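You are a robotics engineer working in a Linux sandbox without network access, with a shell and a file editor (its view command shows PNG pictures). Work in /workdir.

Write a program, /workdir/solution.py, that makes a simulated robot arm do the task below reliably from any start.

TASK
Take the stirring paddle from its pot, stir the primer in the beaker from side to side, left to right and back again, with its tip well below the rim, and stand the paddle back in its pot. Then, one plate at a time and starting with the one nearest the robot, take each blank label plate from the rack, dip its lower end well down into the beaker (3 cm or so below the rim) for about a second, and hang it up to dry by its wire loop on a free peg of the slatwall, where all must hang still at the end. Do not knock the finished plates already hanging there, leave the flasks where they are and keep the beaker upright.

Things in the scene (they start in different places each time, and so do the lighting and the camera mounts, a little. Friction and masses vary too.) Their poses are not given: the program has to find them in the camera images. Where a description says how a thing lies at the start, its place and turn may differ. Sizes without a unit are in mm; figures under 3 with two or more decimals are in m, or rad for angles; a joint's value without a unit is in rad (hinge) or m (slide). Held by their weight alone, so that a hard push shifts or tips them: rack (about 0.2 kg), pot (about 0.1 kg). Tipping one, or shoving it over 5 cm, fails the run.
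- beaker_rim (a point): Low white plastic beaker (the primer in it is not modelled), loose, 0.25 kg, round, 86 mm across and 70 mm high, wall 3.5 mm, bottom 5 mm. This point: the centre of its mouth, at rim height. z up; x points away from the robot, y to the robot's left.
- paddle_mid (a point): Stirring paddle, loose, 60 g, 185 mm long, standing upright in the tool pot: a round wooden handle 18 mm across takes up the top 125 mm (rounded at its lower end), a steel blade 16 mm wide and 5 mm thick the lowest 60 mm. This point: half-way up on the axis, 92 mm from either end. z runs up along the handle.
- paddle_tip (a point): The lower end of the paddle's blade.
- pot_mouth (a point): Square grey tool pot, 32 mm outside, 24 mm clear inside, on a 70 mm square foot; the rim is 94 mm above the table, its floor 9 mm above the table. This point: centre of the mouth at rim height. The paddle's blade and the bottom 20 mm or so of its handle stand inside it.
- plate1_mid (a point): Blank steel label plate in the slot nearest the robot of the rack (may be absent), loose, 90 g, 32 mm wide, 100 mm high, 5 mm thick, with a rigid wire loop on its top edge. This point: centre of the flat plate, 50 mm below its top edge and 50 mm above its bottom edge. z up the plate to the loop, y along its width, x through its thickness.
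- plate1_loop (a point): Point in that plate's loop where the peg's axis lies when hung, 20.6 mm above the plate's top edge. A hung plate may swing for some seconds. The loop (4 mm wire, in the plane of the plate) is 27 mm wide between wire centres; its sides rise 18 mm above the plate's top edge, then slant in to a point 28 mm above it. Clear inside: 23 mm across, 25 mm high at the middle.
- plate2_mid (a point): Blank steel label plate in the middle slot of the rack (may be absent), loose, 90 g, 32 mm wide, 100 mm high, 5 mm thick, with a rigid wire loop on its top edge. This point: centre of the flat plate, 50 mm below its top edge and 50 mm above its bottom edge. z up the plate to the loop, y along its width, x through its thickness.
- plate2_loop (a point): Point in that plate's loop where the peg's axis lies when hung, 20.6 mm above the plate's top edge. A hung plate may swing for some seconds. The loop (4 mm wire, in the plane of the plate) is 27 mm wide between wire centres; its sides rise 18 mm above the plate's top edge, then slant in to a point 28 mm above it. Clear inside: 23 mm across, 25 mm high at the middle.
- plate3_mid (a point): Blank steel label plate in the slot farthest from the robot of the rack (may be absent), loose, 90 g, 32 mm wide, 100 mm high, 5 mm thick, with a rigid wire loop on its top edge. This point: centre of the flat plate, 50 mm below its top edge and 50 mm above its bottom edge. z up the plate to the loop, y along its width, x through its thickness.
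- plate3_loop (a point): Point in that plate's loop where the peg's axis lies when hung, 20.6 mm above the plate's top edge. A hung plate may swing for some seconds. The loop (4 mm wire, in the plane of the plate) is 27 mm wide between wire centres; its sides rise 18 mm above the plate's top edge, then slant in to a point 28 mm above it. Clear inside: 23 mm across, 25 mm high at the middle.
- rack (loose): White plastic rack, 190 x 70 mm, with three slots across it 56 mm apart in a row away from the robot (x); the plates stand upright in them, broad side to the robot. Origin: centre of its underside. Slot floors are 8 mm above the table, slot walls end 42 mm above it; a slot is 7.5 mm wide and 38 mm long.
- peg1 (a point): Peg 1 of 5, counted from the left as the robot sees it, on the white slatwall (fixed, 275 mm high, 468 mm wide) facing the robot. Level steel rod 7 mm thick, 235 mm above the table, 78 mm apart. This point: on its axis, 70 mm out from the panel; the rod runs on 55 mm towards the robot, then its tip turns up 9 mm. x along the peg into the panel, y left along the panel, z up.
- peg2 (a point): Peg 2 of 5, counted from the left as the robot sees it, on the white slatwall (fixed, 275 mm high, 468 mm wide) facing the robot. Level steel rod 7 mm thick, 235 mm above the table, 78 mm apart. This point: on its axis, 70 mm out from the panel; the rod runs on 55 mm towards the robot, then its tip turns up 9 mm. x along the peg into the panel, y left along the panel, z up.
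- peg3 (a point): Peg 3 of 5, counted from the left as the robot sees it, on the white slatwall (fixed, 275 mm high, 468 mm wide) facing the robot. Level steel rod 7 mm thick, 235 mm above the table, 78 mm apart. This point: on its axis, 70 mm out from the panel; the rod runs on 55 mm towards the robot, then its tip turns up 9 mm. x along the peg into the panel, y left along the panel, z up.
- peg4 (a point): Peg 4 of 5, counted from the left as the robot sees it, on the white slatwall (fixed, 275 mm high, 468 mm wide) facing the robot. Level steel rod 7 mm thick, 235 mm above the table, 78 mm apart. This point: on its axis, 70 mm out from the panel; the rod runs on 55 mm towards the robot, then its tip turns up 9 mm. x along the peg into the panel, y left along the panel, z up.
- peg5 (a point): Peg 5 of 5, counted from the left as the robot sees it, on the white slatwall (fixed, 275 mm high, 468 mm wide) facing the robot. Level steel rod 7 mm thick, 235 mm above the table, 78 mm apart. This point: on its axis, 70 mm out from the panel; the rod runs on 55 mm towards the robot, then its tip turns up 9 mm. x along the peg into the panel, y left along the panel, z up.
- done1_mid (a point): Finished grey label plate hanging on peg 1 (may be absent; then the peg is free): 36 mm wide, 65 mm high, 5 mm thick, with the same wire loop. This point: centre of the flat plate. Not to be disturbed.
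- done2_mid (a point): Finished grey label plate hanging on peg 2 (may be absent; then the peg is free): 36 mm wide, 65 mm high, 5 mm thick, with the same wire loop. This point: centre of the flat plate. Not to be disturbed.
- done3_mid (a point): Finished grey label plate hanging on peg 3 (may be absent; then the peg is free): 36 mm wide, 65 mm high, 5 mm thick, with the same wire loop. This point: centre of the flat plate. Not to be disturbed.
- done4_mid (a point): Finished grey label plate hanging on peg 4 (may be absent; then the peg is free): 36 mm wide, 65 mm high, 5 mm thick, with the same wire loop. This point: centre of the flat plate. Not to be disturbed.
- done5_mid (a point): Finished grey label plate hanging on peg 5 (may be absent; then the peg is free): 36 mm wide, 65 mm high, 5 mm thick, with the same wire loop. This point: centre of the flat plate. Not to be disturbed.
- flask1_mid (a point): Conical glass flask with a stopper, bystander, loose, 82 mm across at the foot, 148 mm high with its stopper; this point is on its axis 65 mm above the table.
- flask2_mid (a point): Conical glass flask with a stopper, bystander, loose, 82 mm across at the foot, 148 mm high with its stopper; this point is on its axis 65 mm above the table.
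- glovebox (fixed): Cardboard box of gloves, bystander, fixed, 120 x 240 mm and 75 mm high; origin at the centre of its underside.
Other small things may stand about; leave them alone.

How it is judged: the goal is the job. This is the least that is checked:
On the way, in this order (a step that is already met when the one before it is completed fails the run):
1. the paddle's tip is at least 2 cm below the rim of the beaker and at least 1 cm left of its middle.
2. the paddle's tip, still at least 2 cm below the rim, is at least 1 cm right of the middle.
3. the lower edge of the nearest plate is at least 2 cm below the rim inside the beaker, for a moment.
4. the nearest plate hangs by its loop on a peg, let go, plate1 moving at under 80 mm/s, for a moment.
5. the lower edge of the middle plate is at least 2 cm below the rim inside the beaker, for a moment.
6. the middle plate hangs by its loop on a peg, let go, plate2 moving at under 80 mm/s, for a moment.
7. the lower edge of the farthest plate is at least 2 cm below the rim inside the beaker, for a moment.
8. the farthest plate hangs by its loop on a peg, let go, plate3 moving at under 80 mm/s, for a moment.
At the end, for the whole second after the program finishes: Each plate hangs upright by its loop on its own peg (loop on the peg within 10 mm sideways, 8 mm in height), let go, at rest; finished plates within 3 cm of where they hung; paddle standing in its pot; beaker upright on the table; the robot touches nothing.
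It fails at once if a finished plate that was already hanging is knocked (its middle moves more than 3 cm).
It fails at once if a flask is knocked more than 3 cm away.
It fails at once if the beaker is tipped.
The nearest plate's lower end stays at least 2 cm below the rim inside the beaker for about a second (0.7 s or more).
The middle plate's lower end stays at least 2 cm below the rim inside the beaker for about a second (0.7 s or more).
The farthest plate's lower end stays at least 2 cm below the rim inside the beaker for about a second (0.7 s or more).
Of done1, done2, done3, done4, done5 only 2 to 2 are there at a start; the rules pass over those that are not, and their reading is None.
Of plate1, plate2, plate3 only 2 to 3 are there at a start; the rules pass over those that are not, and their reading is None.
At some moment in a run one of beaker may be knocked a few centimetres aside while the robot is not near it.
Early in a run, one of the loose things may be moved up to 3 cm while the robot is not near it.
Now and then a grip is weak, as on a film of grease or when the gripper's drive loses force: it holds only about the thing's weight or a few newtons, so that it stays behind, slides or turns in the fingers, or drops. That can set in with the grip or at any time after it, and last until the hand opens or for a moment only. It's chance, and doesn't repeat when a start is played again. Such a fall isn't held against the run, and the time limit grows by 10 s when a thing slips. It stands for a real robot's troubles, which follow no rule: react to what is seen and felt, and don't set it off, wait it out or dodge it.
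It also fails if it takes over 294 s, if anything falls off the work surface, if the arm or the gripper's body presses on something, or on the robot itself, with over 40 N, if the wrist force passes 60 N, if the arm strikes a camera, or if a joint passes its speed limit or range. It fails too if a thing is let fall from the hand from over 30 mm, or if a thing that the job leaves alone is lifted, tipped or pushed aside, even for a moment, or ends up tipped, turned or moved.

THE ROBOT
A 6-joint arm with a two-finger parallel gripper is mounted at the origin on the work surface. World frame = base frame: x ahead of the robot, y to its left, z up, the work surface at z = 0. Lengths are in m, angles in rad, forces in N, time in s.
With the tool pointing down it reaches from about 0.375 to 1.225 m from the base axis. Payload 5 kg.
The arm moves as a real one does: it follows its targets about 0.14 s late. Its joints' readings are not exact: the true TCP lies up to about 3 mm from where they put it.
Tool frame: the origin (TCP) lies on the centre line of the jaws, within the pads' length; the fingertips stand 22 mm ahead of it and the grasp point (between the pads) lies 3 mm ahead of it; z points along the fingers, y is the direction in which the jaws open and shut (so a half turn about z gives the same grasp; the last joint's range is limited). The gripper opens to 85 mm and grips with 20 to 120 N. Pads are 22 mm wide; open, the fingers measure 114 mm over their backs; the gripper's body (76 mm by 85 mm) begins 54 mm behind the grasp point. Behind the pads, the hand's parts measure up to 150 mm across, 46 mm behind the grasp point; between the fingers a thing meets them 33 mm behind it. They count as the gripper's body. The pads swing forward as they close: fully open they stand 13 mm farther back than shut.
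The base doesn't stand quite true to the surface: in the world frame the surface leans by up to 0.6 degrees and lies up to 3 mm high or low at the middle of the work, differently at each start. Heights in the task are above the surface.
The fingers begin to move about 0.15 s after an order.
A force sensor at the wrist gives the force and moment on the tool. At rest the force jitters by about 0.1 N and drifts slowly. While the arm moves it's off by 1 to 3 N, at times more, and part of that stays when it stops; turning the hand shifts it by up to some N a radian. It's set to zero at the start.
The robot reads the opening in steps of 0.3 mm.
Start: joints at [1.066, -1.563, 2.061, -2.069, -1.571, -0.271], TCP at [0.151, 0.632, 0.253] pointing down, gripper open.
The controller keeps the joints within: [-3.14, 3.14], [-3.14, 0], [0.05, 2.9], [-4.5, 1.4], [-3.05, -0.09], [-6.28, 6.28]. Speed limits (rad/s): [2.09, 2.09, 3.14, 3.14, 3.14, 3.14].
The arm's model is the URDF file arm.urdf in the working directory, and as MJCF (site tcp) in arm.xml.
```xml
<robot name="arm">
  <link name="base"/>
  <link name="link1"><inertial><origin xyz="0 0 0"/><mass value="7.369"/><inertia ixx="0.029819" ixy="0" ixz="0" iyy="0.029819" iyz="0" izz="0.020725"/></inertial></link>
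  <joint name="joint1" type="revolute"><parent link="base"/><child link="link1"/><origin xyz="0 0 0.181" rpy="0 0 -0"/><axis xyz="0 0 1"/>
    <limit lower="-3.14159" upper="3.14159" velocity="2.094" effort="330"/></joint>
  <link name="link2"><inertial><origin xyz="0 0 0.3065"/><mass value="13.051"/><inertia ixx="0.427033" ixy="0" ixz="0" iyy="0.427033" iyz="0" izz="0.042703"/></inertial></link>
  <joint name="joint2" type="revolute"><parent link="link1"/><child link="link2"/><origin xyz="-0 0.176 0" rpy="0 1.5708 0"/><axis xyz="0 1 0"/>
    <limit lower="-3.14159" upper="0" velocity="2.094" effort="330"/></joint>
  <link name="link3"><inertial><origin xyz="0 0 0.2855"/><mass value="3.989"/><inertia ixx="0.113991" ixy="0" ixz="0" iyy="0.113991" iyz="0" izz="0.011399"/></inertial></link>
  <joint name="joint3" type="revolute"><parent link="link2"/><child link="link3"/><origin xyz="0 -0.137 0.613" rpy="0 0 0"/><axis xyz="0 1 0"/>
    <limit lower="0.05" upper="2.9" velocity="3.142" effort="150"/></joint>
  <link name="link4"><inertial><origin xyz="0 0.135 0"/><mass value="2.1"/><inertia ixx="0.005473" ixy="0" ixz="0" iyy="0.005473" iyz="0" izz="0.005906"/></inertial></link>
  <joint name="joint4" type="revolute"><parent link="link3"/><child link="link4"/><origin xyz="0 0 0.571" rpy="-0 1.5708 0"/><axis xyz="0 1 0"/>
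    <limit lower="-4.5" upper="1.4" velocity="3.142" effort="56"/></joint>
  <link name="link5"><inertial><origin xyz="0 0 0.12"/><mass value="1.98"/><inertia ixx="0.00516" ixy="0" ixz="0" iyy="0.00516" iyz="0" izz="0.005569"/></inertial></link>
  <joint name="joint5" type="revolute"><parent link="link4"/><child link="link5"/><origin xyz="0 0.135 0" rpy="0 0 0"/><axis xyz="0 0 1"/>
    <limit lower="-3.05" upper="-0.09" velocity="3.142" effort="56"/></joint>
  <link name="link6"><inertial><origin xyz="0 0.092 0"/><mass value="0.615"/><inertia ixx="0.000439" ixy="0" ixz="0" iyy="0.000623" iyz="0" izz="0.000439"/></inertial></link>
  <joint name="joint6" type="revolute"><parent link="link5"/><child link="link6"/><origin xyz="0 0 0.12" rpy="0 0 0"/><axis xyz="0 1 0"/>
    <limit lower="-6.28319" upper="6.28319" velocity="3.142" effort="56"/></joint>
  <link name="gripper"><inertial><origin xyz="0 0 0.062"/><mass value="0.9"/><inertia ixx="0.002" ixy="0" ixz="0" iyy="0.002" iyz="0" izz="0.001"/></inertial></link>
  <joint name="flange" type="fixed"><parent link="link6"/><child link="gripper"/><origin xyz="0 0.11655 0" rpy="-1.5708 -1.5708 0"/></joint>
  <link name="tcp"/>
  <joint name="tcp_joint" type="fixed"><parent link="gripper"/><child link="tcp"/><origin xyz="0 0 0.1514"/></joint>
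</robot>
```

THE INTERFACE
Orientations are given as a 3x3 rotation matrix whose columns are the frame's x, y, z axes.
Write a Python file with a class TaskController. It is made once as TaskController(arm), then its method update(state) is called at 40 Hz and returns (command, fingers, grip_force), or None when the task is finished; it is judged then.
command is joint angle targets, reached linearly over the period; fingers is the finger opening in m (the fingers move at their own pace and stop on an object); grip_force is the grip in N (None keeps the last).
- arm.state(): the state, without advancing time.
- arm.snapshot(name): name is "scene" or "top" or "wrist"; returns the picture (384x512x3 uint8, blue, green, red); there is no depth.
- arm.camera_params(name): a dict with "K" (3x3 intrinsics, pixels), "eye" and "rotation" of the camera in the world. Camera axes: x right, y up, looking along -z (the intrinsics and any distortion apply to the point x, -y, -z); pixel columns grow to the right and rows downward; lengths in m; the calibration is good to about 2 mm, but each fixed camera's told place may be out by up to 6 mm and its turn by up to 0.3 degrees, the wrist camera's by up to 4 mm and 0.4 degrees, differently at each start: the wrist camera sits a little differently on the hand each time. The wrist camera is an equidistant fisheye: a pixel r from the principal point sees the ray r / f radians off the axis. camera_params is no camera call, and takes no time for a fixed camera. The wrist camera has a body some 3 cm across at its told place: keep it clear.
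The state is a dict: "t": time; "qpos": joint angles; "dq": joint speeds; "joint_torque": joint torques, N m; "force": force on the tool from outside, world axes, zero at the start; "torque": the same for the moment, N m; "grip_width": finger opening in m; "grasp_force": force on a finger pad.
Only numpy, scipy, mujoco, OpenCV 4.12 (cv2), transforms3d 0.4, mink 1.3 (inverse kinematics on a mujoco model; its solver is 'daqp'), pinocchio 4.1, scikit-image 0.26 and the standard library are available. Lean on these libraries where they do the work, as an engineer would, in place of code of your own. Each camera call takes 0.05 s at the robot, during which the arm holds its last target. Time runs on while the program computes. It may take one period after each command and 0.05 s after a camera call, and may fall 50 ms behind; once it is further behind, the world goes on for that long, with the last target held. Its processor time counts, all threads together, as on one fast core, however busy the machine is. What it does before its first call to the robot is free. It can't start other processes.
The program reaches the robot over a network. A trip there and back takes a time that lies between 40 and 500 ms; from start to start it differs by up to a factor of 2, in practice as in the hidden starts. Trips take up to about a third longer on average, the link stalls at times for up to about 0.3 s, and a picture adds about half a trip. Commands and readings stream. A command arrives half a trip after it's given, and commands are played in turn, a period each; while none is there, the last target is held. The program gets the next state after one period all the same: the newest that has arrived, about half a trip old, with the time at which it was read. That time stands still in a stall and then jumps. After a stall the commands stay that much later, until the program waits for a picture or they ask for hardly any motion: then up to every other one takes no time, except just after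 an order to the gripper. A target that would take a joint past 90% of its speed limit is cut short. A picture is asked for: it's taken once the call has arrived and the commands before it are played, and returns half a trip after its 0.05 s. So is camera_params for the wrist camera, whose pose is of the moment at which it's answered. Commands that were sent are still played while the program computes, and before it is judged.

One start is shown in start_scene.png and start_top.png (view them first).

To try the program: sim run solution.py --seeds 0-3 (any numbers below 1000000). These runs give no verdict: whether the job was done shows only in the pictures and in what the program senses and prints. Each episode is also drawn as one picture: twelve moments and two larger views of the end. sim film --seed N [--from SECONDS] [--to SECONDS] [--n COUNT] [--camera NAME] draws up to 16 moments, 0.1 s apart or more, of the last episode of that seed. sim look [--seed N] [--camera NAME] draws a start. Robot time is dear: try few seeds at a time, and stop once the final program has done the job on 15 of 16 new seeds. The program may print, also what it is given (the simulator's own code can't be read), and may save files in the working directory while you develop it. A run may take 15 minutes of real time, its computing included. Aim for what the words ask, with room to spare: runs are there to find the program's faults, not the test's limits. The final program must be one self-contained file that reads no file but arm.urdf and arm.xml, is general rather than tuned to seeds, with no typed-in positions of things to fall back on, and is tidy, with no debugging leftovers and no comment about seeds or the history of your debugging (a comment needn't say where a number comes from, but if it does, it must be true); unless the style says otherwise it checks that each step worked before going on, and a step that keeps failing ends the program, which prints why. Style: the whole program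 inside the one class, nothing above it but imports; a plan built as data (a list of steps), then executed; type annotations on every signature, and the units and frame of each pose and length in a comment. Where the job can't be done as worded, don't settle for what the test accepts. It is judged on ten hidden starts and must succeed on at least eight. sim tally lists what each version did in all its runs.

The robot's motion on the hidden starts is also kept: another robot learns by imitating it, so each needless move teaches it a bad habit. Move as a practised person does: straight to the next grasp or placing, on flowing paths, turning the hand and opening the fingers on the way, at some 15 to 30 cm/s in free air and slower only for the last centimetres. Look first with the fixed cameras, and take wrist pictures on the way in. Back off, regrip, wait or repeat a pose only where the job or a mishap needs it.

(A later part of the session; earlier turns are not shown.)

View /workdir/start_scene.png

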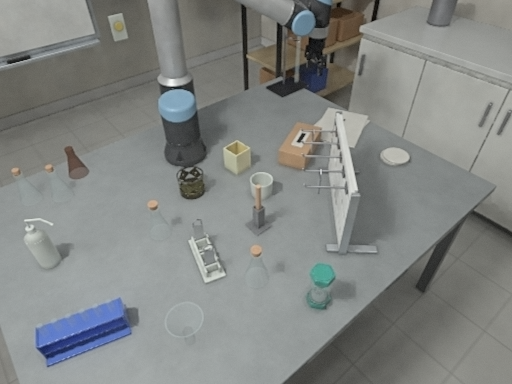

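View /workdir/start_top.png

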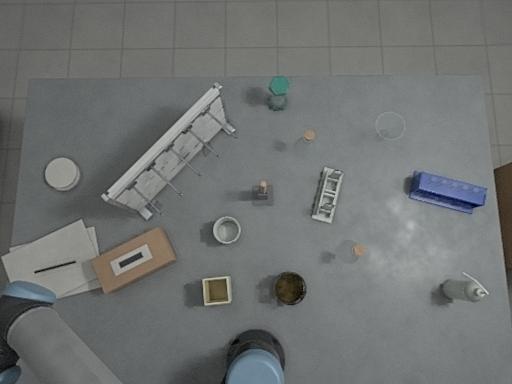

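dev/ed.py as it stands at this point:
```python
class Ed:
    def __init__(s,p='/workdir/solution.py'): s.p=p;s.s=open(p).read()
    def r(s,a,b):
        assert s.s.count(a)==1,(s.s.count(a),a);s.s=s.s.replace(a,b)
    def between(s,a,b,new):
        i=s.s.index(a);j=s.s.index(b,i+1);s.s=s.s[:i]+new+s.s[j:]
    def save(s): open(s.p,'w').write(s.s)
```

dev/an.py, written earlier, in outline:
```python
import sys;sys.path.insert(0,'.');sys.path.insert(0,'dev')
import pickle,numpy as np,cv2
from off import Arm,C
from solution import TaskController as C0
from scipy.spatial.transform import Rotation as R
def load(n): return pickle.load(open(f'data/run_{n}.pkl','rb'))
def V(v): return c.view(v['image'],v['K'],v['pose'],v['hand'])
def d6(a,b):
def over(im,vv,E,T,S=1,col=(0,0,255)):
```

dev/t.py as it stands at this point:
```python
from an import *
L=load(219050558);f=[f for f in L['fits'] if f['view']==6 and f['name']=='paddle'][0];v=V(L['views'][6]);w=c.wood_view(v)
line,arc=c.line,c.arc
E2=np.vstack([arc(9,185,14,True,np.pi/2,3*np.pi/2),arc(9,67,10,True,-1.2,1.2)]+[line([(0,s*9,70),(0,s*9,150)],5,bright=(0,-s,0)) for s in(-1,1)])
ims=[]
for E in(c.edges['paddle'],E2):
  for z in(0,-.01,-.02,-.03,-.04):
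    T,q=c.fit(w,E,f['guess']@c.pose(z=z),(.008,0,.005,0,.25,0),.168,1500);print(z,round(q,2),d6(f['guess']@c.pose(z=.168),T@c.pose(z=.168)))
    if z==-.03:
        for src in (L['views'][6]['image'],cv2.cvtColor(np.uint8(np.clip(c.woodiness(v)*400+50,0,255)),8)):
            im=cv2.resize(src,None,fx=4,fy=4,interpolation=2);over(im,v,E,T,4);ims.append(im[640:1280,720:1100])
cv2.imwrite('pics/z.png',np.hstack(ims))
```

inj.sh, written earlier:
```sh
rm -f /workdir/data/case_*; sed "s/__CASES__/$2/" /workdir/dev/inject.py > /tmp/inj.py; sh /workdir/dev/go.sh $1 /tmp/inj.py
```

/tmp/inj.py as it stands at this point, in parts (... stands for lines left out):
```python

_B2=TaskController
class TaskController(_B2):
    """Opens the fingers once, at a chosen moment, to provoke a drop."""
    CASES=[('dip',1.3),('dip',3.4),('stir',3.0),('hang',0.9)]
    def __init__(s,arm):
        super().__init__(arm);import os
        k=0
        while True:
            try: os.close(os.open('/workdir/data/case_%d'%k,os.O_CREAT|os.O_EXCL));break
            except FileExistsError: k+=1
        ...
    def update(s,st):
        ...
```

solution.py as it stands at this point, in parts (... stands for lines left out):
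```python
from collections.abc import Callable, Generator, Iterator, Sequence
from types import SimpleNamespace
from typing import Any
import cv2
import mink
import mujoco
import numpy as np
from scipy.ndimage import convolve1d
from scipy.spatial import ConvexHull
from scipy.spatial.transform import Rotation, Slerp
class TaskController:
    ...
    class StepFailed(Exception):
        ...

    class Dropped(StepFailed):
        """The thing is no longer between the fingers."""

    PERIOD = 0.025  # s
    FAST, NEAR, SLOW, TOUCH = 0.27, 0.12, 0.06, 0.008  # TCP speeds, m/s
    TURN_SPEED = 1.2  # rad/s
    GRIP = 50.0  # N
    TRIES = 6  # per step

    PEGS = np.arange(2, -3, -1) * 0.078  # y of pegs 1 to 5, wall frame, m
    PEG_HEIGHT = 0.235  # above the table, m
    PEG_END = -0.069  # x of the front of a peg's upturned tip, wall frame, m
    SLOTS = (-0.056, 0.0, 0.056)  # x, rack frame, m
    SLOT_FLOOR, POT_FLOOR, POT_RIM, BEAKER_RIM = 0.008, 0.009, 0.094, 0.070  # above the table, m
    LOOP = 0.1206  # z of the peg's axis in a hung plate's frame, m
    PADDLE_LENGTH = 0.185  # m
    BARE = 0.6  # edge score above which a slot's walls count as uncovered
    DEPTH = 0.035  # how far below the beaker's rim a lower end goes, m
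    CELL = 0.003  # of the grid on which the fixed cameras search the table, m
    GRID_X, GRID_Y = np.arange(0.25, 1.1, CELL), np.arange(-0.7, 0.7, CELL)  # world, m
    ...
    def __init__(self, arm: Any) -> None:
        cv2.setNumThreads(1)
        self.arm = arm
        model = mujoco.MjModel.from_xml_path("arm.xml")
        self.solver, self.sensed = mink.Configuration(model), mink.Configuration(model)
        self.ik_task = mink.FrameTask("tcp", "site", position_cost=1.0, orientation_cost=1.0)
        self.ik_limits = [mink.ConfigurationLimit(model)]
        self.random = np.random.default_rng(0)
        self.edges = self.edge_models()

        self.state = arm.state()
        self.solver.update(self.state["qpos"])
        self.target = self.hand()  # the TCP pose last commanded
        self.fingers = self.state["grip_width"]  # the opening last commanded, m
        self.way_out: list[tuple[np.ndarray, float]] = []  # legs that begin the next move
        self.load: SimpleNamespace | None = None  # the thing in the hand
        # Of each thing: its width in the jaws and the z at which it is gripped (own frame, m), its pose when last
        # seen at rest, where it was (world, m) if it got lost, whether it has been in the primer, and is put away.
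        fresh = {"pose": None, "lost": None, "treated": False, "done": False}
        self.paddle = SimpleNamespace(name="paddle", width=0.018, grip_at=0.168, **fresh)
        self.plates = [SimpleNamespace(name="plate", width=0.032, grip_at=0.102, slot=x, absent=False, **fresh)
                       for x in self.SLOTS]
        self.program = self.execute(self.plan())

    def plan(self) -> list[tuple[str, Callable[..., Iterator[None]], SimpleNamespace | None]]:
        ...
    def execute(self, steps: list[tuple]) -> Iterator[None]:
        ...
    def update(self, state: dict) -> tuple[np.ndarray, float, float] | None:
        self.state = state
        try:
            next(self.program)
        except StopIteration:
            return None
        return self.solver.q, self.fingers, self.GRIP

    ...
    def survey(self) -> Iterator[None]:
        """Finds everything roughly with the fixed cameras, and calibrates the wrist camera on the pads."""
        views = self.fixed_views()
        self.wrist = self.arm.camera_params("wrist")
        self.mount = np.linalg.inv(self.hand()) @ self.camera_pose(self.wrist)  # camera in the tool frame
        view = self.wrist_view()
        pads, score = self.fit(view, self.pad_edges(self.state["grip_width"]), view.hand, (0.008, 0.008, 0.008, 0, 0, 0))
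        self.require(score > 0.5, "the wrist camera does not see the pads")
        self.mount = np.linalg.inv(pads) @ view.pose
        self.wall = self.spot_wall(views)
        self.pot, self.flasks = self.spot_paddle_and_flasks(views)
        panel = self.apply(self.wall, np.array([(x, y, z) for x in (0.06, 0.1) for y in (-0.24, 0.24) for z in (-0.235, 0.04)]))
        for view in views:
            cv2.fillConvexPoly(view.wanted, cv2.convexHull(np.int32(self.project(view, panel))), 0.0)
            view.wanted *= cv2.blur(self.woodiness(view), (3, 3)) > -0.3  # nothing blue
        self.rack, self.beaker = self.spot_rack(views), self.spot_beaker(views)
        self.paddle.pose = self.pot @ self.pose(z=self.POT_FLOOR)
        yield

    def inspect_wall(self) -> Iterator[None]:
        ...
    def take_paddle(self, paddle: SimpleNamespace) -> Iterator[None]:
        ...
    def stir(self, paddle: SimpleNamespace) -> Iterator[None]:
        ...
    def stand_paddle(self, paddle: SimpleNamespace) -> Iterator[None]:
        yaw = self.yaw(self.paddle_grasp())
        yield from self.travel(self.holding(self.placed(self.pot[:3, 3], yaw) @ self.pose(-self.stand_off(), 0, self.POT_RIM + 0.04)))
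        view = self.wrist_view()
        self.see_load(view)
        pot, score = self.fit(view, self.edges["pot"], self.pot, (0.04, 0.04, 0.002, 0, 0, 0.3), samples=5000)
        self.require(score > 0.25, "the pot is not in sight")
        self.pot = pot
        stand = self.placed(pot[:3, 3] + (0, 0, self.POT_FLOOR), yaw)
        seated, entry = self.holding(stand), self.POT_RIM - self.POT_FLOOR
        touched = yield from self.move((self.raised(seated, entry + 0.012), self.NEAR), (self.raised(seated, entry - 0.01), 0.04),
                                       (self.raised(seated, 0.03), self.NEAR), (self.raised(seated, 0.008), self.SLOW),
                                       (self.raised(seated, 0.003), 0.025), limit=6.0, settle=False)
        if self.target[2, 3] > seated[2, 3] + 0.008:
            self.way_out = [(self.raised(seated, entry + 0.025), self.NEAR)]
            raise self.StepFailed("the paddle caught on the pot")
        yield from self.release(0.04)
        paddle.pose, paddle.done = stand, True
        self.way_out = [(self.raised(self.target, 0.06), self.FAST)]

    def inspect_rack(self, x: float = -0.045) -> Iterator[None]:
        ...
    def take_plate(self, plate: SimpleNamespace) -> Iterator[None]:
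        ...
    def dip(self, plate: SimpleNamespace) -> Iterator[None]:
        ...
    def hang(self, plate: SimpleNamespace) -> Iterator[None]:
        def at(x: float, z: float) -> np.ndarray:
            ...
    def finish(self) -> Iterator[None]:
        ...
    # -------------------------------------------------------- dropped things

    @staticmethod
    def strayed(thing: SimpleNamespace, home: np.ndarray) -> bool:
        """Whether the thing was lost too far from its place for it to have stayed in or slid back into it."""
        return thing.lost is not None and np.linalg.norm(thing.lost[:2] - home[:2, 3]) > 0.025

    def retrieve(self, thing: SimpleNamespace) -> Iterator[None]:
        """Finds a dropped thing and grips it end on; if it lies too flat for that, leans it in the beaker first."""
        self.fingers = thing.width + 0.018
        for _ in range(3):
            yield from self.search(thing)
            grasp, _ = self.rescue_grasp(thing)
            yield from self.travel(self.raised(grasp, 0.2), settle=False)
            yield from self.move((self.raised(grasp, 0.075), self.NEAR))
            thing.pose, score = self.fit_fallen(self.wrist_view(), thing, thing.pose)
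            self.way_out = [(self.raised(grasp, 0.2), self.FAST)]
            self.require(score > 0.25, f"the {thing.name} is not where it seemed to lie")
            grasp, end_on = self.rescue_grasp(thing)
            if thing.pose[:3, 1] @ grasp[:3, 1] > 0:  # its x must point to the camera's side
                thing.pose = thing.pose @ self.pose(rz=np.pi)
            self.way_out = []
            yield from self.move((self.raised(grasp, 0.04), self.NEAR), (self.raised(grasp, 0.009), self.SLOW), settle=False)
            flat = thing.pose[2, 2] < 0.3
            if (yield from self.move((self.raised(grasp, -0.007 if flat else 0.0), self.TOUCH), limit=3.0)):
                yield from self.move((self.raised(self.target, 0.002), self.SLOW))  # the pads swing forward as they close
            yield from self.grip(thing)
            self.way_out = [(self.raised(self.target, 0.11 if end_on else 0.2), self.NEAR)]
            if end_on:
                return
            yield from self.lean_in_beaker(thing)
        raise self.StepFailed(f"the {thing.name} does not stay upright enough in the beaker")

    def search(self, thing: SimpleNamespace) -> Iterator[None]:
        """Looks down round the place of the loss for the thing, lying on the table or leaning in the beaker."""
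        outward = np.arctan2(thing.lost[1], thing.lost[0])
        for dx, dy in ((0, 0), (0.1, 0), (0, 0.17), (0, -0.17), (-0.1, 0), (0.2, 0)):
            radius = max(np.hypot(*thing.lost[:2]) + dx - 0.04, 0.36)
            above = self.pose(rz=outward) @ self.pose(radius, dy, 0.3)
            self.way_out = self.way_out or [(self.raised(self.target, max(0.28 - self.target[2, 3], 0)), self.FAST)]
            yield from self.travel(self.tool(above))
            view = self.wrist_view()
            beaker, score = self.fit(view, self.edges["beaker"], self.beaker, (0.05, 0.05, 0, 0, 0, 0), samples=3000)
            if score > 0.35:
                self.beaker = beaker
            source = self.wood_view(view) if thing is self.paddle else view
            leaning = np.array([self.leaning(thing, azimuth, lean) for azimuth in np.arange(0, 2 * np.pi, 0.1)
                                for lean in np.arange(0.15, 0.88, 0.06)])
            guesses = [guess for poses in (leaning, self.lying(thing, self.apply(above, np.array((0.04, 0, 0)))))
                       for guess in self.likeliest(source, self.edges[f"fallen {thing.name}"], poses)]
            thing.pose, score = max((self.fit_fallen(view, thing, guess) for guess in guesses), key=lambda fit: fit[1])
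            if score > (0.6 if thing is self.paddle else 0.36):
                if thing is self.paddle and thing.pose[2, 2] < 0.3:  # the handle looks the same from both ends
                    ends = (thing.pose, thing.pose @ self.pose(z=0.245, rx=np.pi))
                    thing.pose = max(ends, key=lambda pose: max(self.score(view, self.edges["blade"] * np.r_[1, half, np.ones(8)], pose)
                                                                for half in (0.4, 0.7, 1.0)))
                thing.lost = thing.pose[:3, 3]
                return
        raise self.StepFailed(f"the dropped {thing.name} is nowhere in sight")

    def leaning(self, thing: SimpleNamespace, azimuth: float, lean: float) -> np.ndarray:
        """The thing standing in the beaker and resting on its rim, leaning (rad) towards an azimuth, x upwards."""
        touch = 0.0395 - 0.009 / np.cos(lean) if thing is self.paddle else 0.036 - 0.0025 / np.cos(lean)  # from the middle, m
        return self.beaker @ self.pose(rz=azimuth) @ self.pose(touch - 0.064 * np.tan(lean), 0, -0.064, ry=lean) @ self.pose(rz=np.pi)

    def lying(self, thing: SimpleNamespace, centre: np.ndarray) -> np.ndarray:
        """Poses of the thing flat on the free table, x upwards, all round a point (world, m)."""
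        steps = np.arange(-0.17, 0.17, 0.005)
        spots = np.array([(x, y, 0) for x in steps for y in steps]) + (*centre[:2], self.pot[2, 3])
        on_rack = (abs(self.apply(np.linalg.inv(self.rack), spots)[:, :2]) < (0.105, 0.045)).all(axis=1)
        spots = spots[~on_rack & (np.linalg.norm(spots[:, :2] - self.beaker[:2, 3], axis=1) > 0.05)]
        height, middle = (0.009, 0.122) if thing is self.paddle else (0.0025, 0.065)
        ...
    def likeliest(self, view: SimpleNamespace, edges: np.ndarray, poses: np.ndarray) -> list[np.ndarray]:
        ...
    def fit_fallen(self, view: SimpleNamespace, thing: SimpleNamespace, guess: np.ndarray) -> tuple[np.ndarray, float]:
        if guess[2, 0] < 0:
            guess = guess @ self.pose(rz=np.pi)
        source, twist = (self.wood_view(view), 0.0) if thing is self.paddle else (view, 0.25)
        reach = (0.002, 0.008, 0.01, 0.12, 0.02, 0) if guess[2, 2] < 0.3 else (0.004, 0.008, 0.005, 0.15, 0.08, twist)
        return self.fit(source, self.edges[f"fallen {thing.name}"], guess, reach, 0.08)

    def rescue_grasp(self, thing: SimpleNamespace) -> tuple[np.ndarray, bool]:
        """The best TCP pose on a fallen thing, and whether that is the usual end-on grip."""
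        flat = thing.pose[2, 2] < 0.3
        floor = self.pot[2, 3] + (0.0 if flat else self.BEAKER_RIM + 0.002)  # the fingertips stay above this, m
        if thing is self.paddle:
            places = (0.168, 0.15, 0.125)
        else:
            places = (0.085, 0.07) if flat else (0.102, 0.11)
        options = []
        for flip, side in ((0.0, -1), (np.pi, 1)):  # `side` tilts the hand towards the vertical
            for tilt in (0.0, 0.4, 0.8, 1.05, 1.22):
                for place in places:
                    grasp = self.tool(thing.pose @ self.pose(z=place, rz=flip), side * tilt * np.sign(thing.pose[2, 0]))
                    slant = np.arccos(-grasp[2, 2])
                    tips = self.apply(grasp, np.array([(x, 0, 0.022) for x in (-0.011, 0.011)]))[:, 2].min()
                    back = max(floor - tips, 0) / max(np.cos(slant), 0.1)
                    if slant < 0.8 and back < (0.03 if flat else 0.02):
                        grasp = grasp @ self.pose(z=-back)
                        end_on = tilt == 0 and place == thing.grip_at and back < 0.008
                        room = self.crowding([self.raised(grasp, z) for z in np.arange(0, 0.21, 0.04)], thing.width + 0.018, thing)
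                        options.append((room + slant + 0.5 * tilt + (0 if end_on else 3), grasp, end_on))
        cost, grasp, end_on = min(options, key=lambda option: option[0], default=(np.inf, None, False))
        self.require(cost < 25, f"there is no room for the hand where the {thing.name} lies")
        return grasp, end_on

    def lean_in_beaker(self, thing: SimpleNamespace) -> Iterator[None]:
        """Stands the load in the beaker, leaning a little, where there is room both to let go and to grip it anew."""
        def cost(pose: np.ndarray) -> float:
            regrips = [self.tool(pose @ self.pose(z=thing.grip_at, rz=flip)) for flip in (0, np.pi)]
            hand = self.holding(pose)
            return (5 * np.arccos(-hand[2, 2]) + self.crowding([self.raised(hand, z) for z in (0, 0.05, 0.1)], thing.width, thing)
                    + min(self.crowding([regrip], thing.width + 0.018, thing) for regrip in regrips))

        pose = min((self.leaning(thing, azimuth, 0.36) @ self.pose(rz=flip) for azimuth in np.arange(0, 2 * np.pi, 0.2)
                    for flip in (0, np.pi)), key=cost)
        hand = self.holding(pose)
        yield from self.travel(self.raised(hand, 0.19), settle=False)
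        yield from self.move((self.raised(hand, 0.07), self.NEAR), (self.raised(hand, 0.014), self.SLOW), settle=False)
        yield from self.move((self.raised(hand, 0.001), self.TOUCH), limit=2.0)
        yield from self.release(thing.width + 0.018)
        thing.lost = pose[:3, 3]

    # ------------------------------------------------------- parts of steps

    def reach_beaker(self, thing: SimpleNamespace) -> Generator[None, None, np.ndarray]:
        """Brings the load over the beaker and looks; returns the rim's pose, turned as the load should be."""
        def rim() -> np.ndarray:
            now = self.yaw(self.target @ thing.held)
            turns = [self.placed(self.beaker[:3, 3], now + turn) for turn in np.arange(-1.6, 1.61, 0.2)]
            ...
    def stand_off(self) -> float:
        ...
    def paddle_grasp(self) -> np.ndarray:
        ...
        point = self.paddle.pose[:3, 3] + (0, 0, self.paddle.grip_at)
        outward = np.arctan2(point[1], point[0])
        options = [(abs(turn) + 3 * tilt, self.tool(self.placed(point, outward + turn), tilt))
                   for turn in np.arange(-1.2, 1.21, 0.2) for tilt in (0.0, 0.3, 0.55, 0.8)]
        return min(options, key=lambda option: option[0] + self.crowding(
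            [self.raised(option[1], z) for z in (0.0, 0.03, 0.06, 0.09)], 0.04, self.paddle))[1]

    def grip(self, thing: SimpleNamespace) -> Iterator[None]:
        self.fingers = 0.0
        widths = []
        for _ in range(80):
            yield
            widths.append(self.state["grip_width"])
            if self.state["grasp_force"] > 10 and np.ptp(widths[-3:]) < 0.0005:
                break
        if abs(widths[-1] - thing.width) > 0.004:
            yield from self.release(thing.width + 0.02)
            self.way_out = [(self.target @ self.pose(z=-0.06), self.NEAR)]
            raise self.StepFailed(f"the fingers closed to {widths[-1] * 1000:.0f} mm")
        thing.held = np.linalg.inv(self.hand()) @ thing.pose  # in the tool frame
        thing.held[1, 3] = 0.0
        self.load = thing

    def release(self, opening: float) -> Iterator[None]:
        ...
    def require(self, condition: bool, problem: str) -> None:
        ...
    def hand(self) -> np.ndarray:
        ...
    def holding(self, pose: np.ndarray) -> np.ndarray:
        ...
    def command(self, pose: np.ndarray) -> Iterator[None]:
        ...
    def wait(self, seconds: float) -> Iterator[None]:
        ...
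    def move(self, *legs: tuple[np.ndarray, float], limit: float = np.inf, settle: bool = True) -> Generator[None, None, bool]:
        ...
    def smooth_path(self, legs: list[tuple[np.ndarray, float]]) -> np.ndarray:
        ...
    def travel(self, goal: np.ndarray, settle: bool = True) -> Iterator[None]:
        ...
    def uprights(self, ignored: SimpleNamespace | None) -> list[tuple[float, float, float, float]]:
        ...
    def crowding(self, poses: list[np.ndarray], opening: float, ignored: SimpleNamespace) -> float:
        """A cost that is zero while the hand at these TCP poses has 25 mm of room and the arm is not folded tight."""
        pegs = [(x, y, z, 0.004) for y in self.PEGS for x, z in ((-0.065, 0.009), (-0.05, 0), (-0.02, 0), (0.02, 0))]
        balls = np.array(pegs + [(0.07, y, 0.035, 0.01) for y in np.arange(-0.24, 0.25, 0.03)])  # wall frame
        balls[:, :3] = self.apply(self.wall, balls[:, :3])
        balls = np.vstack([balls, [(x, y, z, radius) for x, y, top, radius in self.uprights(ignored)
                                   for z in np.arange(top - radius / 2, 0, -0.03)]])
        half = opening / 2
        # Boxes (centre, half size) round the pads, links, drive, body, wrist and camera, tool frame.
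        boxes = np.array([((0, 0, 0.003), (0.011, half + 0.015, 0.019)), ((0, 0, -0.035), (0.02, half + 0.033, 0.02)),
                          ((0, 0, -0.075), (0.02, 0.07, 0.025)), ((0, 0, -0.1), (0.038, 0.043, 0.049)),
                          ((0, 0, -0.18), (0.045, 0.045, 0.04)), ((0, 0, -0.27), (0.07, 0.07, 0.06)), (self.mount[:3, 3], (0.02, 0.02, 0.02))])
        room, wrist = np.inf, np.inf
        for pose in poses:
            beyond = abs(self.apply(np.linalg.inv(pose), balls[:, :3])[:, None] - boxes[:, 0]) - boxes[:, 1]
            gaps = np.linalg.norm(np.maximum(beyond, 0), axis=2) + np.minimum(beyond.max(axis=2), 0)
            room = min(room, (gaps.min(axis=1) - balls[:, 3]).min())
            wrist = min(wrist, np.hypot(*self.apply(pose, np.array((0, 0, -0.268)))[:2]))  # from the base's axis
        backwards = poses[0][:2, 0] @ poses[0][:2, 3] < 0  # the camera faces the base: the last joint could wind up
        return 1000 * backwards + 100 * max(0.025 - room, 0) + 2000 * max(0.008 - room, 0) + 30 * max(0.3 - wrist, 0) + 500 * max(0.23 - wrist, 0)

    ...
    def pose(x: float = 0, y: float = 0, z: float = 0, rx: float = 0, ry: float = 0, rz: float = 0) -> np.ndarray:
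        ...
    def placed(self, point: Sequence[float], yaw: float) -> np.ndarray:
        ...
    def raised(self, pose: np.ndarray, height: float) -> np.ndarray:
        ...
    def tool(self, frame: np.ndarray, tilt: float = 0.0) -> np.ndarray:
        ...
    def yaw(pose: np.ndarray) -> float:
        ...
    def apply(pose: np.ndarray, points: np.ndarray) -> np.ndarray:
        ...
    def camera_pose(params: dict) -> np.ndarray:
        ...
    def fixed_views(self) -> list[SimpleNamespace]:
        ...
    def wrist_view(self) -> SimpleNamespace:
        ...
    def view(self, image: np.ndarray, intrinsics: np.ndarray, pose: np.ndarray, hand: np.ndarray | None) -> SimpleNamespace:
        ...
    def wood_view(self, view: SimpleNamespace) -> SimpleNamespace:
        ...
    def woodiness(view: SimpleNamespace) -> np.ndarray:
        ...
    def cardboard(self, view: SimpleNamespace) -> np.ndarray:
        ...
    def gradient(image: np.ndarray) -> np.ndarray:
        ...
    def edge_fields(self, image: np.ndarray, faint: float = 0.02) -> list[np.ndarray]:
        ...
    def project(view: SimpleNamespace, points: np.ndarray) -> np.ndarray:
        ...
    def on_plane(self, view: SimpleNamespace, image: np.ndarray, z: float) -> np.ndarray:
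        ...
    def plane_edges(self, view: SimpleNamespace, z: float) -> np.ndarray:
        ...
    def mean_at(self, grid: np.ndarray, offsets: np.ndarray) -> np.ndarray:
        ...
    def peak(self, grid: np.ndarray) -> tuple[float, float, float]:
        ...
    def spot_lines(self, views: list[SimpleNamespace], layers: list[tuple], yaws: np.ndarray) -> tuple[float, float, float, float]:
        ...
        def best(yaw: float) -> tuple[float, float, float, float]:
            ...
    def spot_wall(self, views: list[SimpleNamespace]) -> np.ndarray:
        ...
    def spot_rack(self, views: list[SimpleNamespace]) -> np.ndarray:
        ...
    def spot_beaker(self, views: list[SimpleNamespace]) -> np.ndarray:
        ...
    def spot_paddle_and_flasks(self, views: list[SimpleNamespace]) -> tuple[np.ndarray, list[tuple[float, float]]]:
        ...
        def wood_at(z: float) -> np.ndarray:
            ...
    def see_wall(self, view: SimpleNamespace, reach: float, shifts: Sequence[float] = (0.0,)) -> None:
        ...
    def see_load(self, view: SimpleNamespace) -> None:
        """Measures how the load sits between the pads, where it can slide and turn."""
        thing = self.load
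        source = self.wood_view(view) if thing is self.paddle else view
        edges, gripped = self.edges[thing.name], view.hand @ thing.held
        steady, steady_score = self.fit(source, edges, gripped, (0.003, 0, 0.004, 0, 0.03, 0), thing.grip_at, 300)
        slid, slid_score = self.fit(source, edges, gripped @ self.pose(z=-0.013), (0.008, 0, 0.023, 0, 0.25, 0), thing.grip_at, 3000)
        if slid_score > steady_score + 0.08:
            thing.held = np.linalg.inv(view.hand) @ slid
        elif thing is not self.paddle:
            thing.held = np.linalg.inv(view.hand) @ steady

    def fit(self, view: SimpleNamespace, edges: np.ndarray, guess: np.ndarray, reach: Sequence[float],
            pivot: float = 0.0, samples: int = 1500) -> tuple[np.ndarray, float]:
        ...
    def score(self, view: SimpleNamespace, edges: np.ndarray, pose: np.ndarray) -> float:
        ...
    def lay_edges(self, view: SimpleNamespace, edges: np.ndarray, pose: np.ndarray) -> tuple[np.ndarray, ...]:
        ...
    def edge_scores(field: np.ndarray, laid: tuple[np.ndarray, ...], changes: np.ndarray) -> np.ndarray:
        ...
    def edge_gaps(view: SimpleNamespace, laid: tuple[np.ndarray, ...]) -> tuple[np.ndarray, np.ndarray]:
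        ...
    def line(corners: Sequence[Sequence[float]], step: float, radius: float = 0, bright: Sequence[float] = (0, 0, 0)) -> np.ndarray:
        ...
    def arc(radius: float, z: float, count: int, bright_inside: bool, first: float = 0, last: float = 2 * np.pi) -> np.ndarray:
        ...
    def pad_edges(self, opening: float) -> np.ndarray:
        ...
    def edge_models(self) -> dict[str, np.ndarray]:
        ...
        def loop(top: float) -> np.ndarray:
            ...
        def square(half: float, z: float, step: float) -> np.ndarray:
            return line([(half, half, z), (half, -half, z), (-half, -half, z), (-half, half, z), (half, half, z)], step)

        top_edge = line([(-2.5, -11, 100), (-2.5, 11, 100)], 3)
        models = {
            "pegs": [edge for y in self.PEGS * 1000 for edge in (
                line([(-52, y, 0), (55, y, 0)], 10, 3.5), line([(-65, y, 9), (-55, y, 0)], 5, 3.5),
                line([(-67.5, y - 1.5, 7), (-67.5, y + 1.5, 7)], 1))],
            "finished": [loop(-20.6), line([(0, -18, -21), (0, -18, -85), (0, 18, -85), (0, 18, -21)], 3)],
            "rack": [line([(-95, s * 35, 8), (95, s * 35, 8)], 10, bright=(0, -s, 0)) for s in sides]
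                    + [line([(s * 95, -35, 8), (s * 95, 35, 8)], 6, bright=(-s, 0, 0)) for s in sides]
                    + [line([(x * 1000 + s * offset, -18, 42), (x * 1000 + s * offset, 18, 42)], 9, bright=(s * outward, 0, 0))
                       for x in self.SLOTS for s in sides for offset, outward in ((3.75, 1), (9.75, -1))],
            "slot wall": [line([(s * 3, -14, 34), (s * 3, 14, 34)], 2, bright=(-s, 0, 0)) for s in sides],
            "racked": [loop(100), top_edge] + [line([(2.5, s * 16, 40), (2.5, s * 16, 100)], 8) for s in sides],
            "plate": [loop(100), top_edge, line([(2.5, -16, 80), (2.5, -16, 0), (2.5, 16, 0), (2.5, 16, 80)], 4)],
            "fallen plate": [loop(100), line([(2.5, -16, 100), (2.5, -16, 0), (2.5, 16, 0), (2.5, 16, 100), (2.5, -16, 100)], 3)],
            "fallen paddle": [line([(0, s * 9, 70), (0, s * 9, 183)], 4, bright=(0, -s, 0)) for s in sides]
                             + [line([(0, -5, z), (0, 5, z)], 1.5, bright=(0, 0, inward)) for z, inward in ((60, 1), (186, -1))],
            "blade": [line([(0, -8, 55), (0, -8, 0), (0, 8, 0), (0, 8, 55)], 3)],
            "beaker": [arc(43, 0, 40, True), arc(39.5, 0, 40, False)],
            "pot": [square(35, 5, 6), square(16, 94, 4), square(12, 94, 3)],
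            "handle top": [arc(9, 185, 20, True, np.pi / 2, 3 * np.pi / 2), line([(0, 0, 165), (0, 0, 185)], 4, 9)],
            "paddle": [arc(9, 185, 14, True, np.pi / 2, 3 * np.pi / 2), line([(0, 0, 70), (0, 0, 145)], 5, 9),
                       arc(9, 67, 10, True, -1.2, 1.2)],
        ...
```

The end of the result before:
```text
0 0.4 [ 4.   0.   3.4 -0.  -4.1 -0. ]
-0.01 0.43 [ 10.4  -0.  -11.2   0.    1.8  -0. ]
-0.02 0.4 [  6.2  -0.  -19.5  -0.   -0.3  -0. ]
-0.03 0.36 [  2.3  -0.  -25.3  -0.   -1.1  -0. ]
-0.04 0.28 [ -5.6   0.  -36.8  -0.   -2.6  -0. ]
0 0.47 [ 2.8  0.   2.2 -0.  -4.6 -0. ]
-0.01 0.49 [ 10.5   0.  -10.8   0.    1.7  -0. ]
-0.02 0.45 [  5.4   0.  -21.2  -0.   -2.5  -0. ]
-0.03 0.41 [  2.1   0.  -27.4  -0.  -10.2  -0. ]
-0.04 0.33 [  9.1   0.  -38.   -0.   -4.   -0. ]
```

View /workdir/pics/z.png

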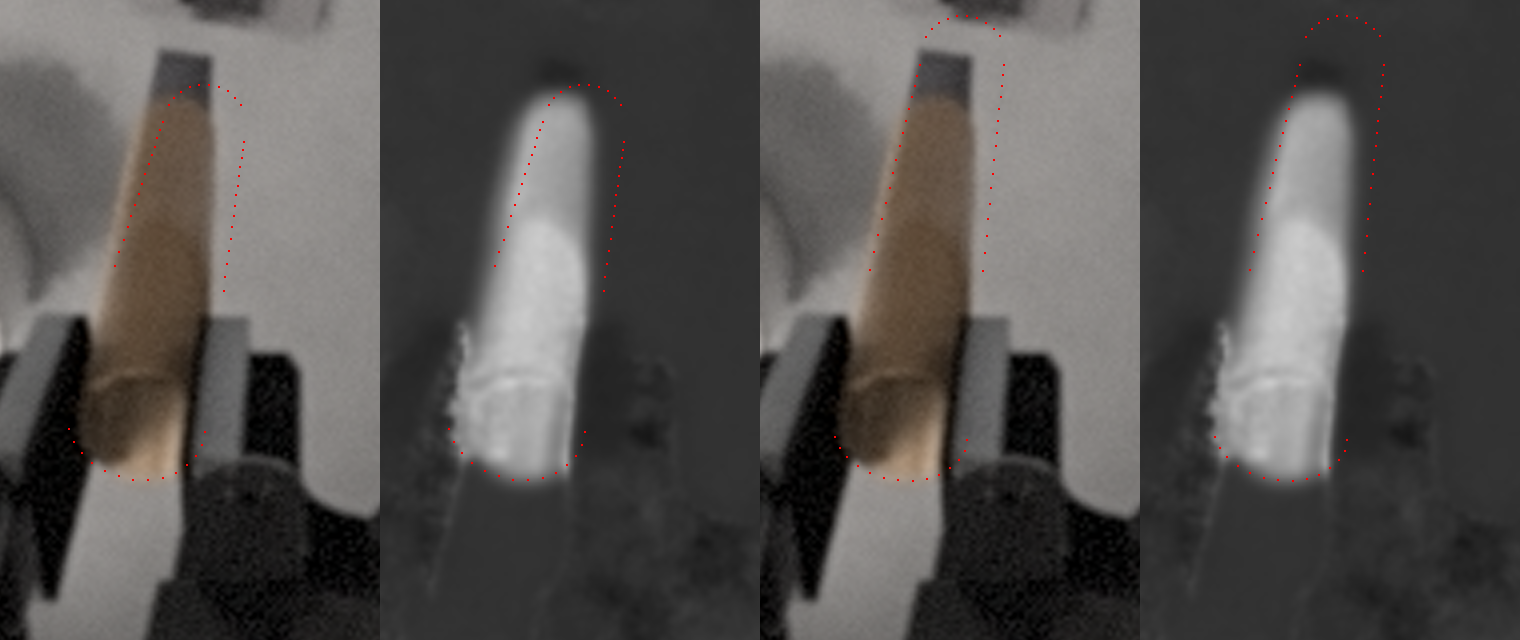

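```bash
cd /workdir/dev; python - <<'E'
from ed import Ed
e=Ed()
e.r("    GRIP = 50.0  # N\n","    GRIP, FIRM_GRIP = 30.0, 70.0  # N; the light grip gives way before a collision can do harm\n")
e.r("self.fingers, self.GRIP","self.fingers, self.squeeze")
e.r("        self.way_out: list","        self.squeeze = self.GRIP\n        self.way_out: list")
e.r('''    def grip(self, thing: SimpleNamespace) -> Iterator[None]:
        self.fingers = 0.0''','''    def grip(self, thing: SimpleNamespace, force: float = GRIP) -> Iterator[None]:
        self.fingers, self.squeeze = 0.0, force''')
e.r("        thing.held[1, 3] = 0.0\n","        thing.held[1, 3] = 0.0  # the jaws centre it\n")
e.r('''self.pose(z=-0.013), (0.008, 0, 0.023, 0, 0.25, 0), thing.grip_at, 3000)''','''self.pose(z=-0.017), (0.007, 0, 0.025, 0.07, 0.22, 0), thing.grip_at, 8000)''')
e.r('''            "paddle": [arc(9, 185, 14, True, np.pi / 2, 3 * np.pi / 2), line([(0, 0, 70), (0, 0, 145)], 5, 9),
                       arc(9, 67, 10, True, -1.2, 1.2)],''','''            "paddle": [arc(9, 185, 14, True, np.pi / 2, 3 * np.pi / 2), line([(0, 0, 70), (0, 0, 155)], 5, 9),
                       arc(9, 67, 10, True, -1.2, 1.2)],''')
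e.r("(self.raised(seated, entry + 0.012), self.NEAR), (self.raised(seated, entry - 0.01), 0.04),","(self.raised(seated, entry + 0.018), self.NEAR), (self.raised(seated, entry - 0.008), 0.05),")
e.r('''        self.rack, self.beaker = self.spot_rack(views), self.spot_beaker(views)
''','''        self.rack, self.beaker = self.spot_rack(views), self.spot_beaker(views)
        self.overview = views[0]
''')
e.between("    def retrieve(","    def leaning(",'''    def retrieve(self, thing: SimpleNamespace) -> Iterator[None]:
        """Finds a dropped thing and grips it end on, as at first.

        One that lies too flat for that is first leant in the beaker; one that is hemmed in is first moved to open table.
        """
        self.fingers = thing.width + 0.018
        for _ in range(4):
            yield from self.search(thing)
            way, _ = self.rescue_way(thing)
            yield from self.travel(way[0], settle=False)
            yield from self.move((way[1], self.FAST), (way[2], self.NEAR))
            self.way_out = [(way[1], self.NEAR), (way[0], self.FAST)]
            thing.pose, score = self.fit_fallen(self.wrist_view(), thing, thing.pose)
            self.require(score > 0.3, f"the {thing.name} is not where it seemed to lie")
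            way, then = self.rescue_way(thing, way[-1])
            grasp, flat = way[-1], thing.pose[2, 2] < 0.3
            if thing.pose[:3, 1] @ grasp[:3, 1] > 0:  # its x must point to the camera's side
                thing.pose = thing.pose @ self.pose(rz=np.pi)
            self.way_out = []
            yield from self.move((self.raised(grasp, 0.03), self.NEAR), (self.raised(grasp, 0.008), self.SLOW), settle=False)
            if (yield from self.move((self.raised(grasp, -0.007 if flat else 0.0), self.TOUCH), limit=3.0)):
                yield from self.move((self.raised(self.target, 0.002), self.SLOW))  # the pads swing forward as they close
            yield from self.grip(thing, self.GRIP if then is None else self.FIRM_GRIP)
            self.way_out = [(self.raised(self.target, 0.015), self.SLOW), (way[1], self.NEAR), (way[0], self.FAST)]
            if then is None:
                return
            yield from then(thing)
        raise self.StepFailed(f"the {thing.name} cannot be gripped end on")

    def search(self, thing: SimpleNamespace) -> Iterator[None]:
        """Looks down round the place of the loss for the thing, lying on the table or leaning in the beaker."""
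        outward = np.arctan2(thing.lost[1], thing.lost[0])
        for dx, dy in ((0, 0), (0.1, 0), (0, 0.17), (0, -0.17), (-0.1, 0), (0.2, 0)):
            radius = max(np.hypot(*thing.lost[:2]) + dx - 0.04, 0.36)
            above = self.pose(rz=outward) @ self.pose(radius, dy, self.HIGH)
            self.way_out = self.way_out or [(self.raised(self.target, max(self.HIGH - 0.02 - self.target[2, 3], 0)), self.FAST)]
            yield from self.travel(self.tool(above))
            view = self.wrist_view()
            beaker, score = self.fit(view, self.edges["beaker"], self.beaker, (0.05, 0.05, 0, 0, 0, 0), samples=3000)
            if score > 0.35:
                self.beaker = beaker
            source = self.wood_view(view) if thing is self.paddle else view
            leaning = np.array([self.leaning(thing, azimuth, lean) for azimuth in np.arange(0, 2 * np.pi, 0.1)
                                for lean in np.arange(0.15, 0.88, 0.06)])
            sight = view.pose[:3, 3] - self.beaker[:3, 3]
            leaning = leaning[leaning[:, :3, 0] @ sight > 0.2 * np.linalg.norm(sight)]  # seen edge on, any line would match
            lying = self.lying(thing, self.apply(above, np.array((0.04, 0, 0))))
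            fits = [self.fit_fallen(view, thing, guess) for poses in (leaning, lying)
                    for guess in self.likeliest(source, self.edges[f"fallen {thing.name}"], poses)]
            thing.pose, score = max(fits, key=lambda fit: fit[1])
            if score > (0.6 if thing is self.paddle else 0.42):
                if thing is self.paddle and thing.pose[2, 2] < 0.3:  # the handle looks the same from both ends
                    ends = (thing.pose, thing.pose @ self.pose(z=0.245, rx=np.pi))
                    blades = [self.edges["blade"] * np.r_[1, share, np.ones(8)] for share in (0.4, 0.7, 1.0)]
                    thing.pose = max(ends, key=lambda pose: max(self.score(view, blade, pose) for blade in blades))
                thing.lost = self.apply(thing.pose, np.array((0, 0, 0.05)))
                return
        raise self.StepFailed(f"the dropped {thing.name} is nowhere in sight")

''')
e.between("    def rescue_grasp(","    def lean_in_beaker(",'''    def way_in(self, grasp: np.ndarray, under_pegs: bool) -> list[np.ndarray]:
        """TCP poses from high above to a grasp: top, corner, look-out and the grasp itself."""
        corner = grasp @ self.pose(z=-0.2) if under_pegs else self.raised(grasp @ self.pose(z=-0.04), 0.06)
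        look = grasp @ self.pose(z=-0.075) if under_pegs else self.raised(grasp @ self.pose(z=-0.04), 0.035)
        return [self.raised(corner, max(self.HIGH - corner[2, 3], 0.01)), corner, look, grasp]

    def way_cost(self, way: list[np.ndarray], thing: SimpleNamespace) -> float:
        halfway = [(a + b) / 2 for a, b in zip(way, way[1:])]
        return self.crowding(way + halfway, thing.width + 0.018, thing) + np.arccos(-way[0][2, 2])

    def rescue_way(self, thing: SimpleNamespace, like: np.ndarray | None = None) -> tuple[list[np.ndarray], Callable | None]:
        """The best way in to a fallen thing, turned `like` a TCP pose if one is given, and what must follow that grip."""
        flat = thing.pose[2, 2] < 0.3
        floor = self.pot[2, 3] + (0.0 if flat else self.BEAKER_RIM + 0.002)  # the fingertips stay above this, m
        length = self.PADDLE_LENGTH if thing is self.paddle else 0.13
        ends = self.apply(np.linalg.inv(self.wall) @ thing.pose, np.array([(0, 0, 0), (0, 0, length)]))  # wall frame
        under_pegs = flat and ((ends[:, 0] > -0.085) & (abs(ends[:, 1]) < 0.25)).any()
        upper = (0.168, 0.14) if thing is self.paddle else (0.085, 0.07) if flat else (0.102, 0.11)
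        lower = (0.165, 0.12, 0.08) if thing is self.paddle else (0.085, 0.05, 0.015)
        # Grips as (z on the thing in m, the hand's tilt from its axis towards the vertical in rad, what follows, cost).
        grips = [(z, tilt, self.lean_in_beaker, 3 + tilt) for z in upper for tilt in (0.4, 0.8, 1.05, 1.22)]
        if flat:
            grips += [(z, tilt, self.lay_in_the_open, 12) for z in lower for tilt in (0.8, 1.2, 1.57, 1.95, 2.3)]
        else:
            grips += [(thing.grip_at, 0.0, None, 0)]
        options = []
        for z, tilt, then, cost in grips:
            for flip, side in ((0.0, -1), (np.pi, 1)):
                grasp = self.tool(thing.pose @ self.pose(z=z, rz=flip), side * tilt * np.sign(thing.pose[2, 0]))
                lowest = self.apply(grasp, np.array([(x, 0, 0.022) for x in (-0.011, 0.011)]))[:, 2].min()
                back = max(floor - lowest, 0) / max(-grasp[2, 2], 0.1)
                turned = 0.0 if like is None else np.linalg.norm((grasp - like)[:3, :3])
                if -grasp[2, 2] > 0.68 and back < (0.008 if then is None else 0.03 if flat else 0.02):
                    way = self.way_in(grasp @ self.pose(z=-back), under_pegs)
                    options.append((cost + self.way_cost(way, thing), 100 * max(turned - 0.35, 0), way, then))
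        cost, _, way, then = min(options, key=lambda option: option[0] + option[1], default=(np.inf, 0, [], None))
        self.require(cost < 35, f"there is no room for the hand where the {thing.name} lies")
        return way, then

    def lay_in_the_open(self, thing: SimpleNamespace) -> Iterator[None]:
        """Lays the load down again on bare table, turned so that the hand can come at its upper end."""
        grey = self.on_plane(self.overview, self.overview.grey, 0.0)
        bare = np.uint8(np.linalg.norm(self.gradient(cv2.blur(grey, (3, 3))), axis=2) < 0.025)
        room = cv2.distanceTransform(bare, cv2.DIST_L2, 5) * self.CELL  # to the nearest edge in the first top picture, m
        x, y = np.meshgrid(self.GRID_X, self.GRID_Y, indexing="ij")
        for there_x, there_y, _, radius in self.uprights(thing):
            room = np.minimum(room, np.hypot(x - there_x, y - there_y) - radius)
        before_wall = self.apply(np.linalg.inv(self.wall), np.dstack([x, y, 0 * x]))[..., 0] < -0.16
        merit = np.minimum(room, 0.11) - 0.08 * np.hypot(x - thing.lost[0], y - thing.lost[1])
        _, x, y = self.peak(np.where(before_wall & (abs(np.hypot(x, y) - 0.6) < 0.18), merit, -1))
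        middle = 0.092 if thing is self.paddle else 0.065
        level = self.pose(-x * 0, 0, 0) @ thing.pose
        level[:2, 3] -= self.apply(thing.pose, np.array((0, 0, middle)))[:2]

        def cost(pose: np.ndarray) -> float:
            grips = [self.raised(self.tool(pose @ self.pose(z=1.4 * middle, rz=flip), side * 1.15 * np.sign(pose[2, 0])), 0.02)
                     for flip, side in ((0.0, -1), (np.pi, 1))]
            return (self.way_cost(self.way_in(self.holding(pose), False), thing)
                    + min(self.way_cost(self.way_in(grip, False), thing) for grip in grips))

        pose = min((self.placed((x, y, 0), turn) @ level for turn in np.arange(0, 2 * np.pi, 0.2)), key=cost)
        yield from self.set_down(thing, pose, -0.006)

    def set_down(self, thing: SimpleNamespace, pose: np.ndarray, spare: float) -> Iterator[None]:
        """Lowers the load to a pose, or on by up to `spare` (m) until it is felt to rest, and lets go."""
        hand = self.holding(pose)
        above = self.raised(hand, self.HIGH - hand[2, 3])
        yield from self.move((above, self.FAST), (self.raised(hand, 0.07), self.FAST), (self.raised(hand, 0.012), self.SLOW), settle=False)
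        yield from self.move((self.raised(hand, -spare), self.TOUCH), limit=2.0)
        yield from self.release(thing.width + 0.018)
        self.way_out = [(self.target @ self.pose(z=-0.04), self.NEAR), (above, self.FAST)]
        thing.lost = self.apply(pose, np.array((0, 0, 0.05)))

''')
e.r("self.pose(-x * 0, 0, 0) @ thing.pose","thing.pose.copy()")
e.r("pose, -0.006)","pose, 0.006)")
e.between("        hand = self.holding(pose)\n        yield from self.travel(self.raised(hand, 0.19)","    # ------------------------------------------------------- parts","        yield from self.set_down(thing, pose, 0.0)\n\n")
e.r("    BARE =","    HIGH = 0.3  # TCP height that is clear of everything, m\n    BARE =")
e.r('''        balls = np.array(pegs + [(0.07, y, 0.035, 0.01) for y in np.arange(-0.24, 0.25, 0.03)])  # wall frame''',
'''        hanging = [(x, y, z, 0.02) for peg, y in enumerate(self.PEGS) if peg not in self.free
                   for x in (-0.005, 0.03) for z in (-0.03, -0.065, -0.1)]
        panel = [(0.085, y, z, 0.02) for y in np.linspace(-0.23, 0.23, 13) for z in np.linspace(-0.2, 0.025, 6)]
        balls = np.array(pegs + hanging + panel)  # (x, y, z, radius), wall frame''')
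e.r("        self.way_out: list","        self.free: list[int] = []  # indices of the pegs with nothing on them\n        self.way_out: list")
e.save()
E
cd ..; cat > dev/t.py <<'E'
from an import *
import time
L=load(219050558);f=[f for f in L['fits'] if f['view']==6 and f['name']=='paddle'][0];v=V(L['views'][6]);w=c.wood_view(v)
for k in range(5):
    t=time.time();T,q=c.fit(w,c.edges['paddle'],f['guess']@c.pose(z=-.017),(.007,0,.025,.07,.22,0),.168,8000);print(round(q,2),d6(f['guess']@c.pose(z=.168),T@c.pose(z=.168)),d6(f['guess'],T)[:3],time.time()-t)
L=load(219050555);f=[f for f in L['fits'] if f['view']==9 and f['name']=='plate'][0];v=V(L['views'][9])
for k in range(5):
    T,q=c.fit(v,c.edges['plate'],f['guess']@c.pose(z=-.017),(.007,0,.025,.07,.22,0),.102,8000);print(round(q,2),d6(f['guess']@c.pose(z=.12),T@c.pose(z=.12)))
E
python dev/t.py; sed -i 's/1<=s.op<=8/1<=s.op<=24/' dev/inject.py;  sh dev/inj.sh 10-13 "[('dip',1.3),('dip',3.4),('stir',3.0),('hang',0.9)]"
```

```text
0.71 [ -2.3   0.  -32.    3.9  -1.   -0. ] [  0.6  11.5 -31.6] 0.03424429893493652
0.71 [ -2.2   0.  -31.7   3.9  -0.9  -0. ] [  0.6  11.5 -31.3] 0.021538496017456055
0.71 [ -2.2  -0.  -31.8   3.9  -1.   -0. ] [  0.6  11.6 -31.4] 0.025102853775024414
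0.71 [ -2.2   0.  -31.7   3.9  -0.9  -0. ] [  0.6  11.5 -31.3] 0.02573871612548828
0.71 [ -2.1   0.  -31.7   3.9  -0.9  -0. ] [  0.6  11.4 -31.3] 0.02697920799255371
0.57 [  0.1  -1.5 -36.1   4.8  -0.    0. ]
0.57 [  0.1  -1.5 -36.2   4.8  -0.    0. ]
0.57 [  0.1  -1.5 -36.1   4.8  -0.   -0. ]
0.57 [  0.1  -1.5 -36.1   4.8  -0.   -0. ]
0.57 [  0.1  -1.5 -36.2   4.8  -0.   -0. ]
seed 10: ran (32.01 s, 0.91 s of it while the program computed)
  peaks (forces smoothed over 0.04 s; joint_speed as a share of its limit): {'wrist_N': 4.97, 'joint_speed': 0.47}
  printed:
    LOG 219316848
    CASE ('dip', 3.4)
seed 11: ran (69.85 s, 11.53 s of it while the program computed)
  peaks (forces smoothed over 0.04 s; joint_speed as a share of its limit): {'wrist_N': 2.81, 'joint_speed': 0.58}
  printed:
    LOG 219316981
    CASE ('hang', 0.9)
    26.0 s: could not hang plate 1: the plate slipped out of the fingers
    32.0 s: could not take plate 1: the plate is not where it seemed to lie
    39.7 s: could not take plate 1: there is no room for the hand where the plate lies
    48.3 s: could not take plate 1: there is no room for the hand where the plate lies
    51.6 s: could not take plate 1: there is no room for the hand where the plate lies
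    57.7 s: could not take plate 1: the plate is not where it seemed to lie
    68.2 s: could not take plate 1: there is no room for the hand where the plate lies
    Stopping: the step 'take plate 1' failed 6 times.
seed 12: ran (18.95 s, 0.56 s of it while the program computed)
  peaks (forces smoothed over 0.04 s; joint_speed as a share of its limit): {'wrist_N': 2.33, 'joint_speed': 0.48}
  printed:
    LOG 219316959
    CASE ('stir', 3.0)
seed 13: stopped at 30.96 s: the force at the wrist passed 60 N (30.96 s, 2.95 s of it while the program computed)
  peaks (forces smoothed over 0.04 s; joint_speed as a share of its limit): {'wrist_N': 61.79, 'joint_speed': 0.44}
  printed:
    LOG 219316796
    CASE ('dip', 1.3)
    21.8 s: could not dip plate 1: the plate slipped out of the fingers
seed 10 drawn, picture: /workdir/pics/film_46_10.png
seed 11 drawn, picture: /workdir/pics/film_46_11.png
seed 12 drawn, picture: /workdir/pics/film_46_12.png
seed 13 drawn, picture: /workdir/pics/film_46_13.png
4 run
```

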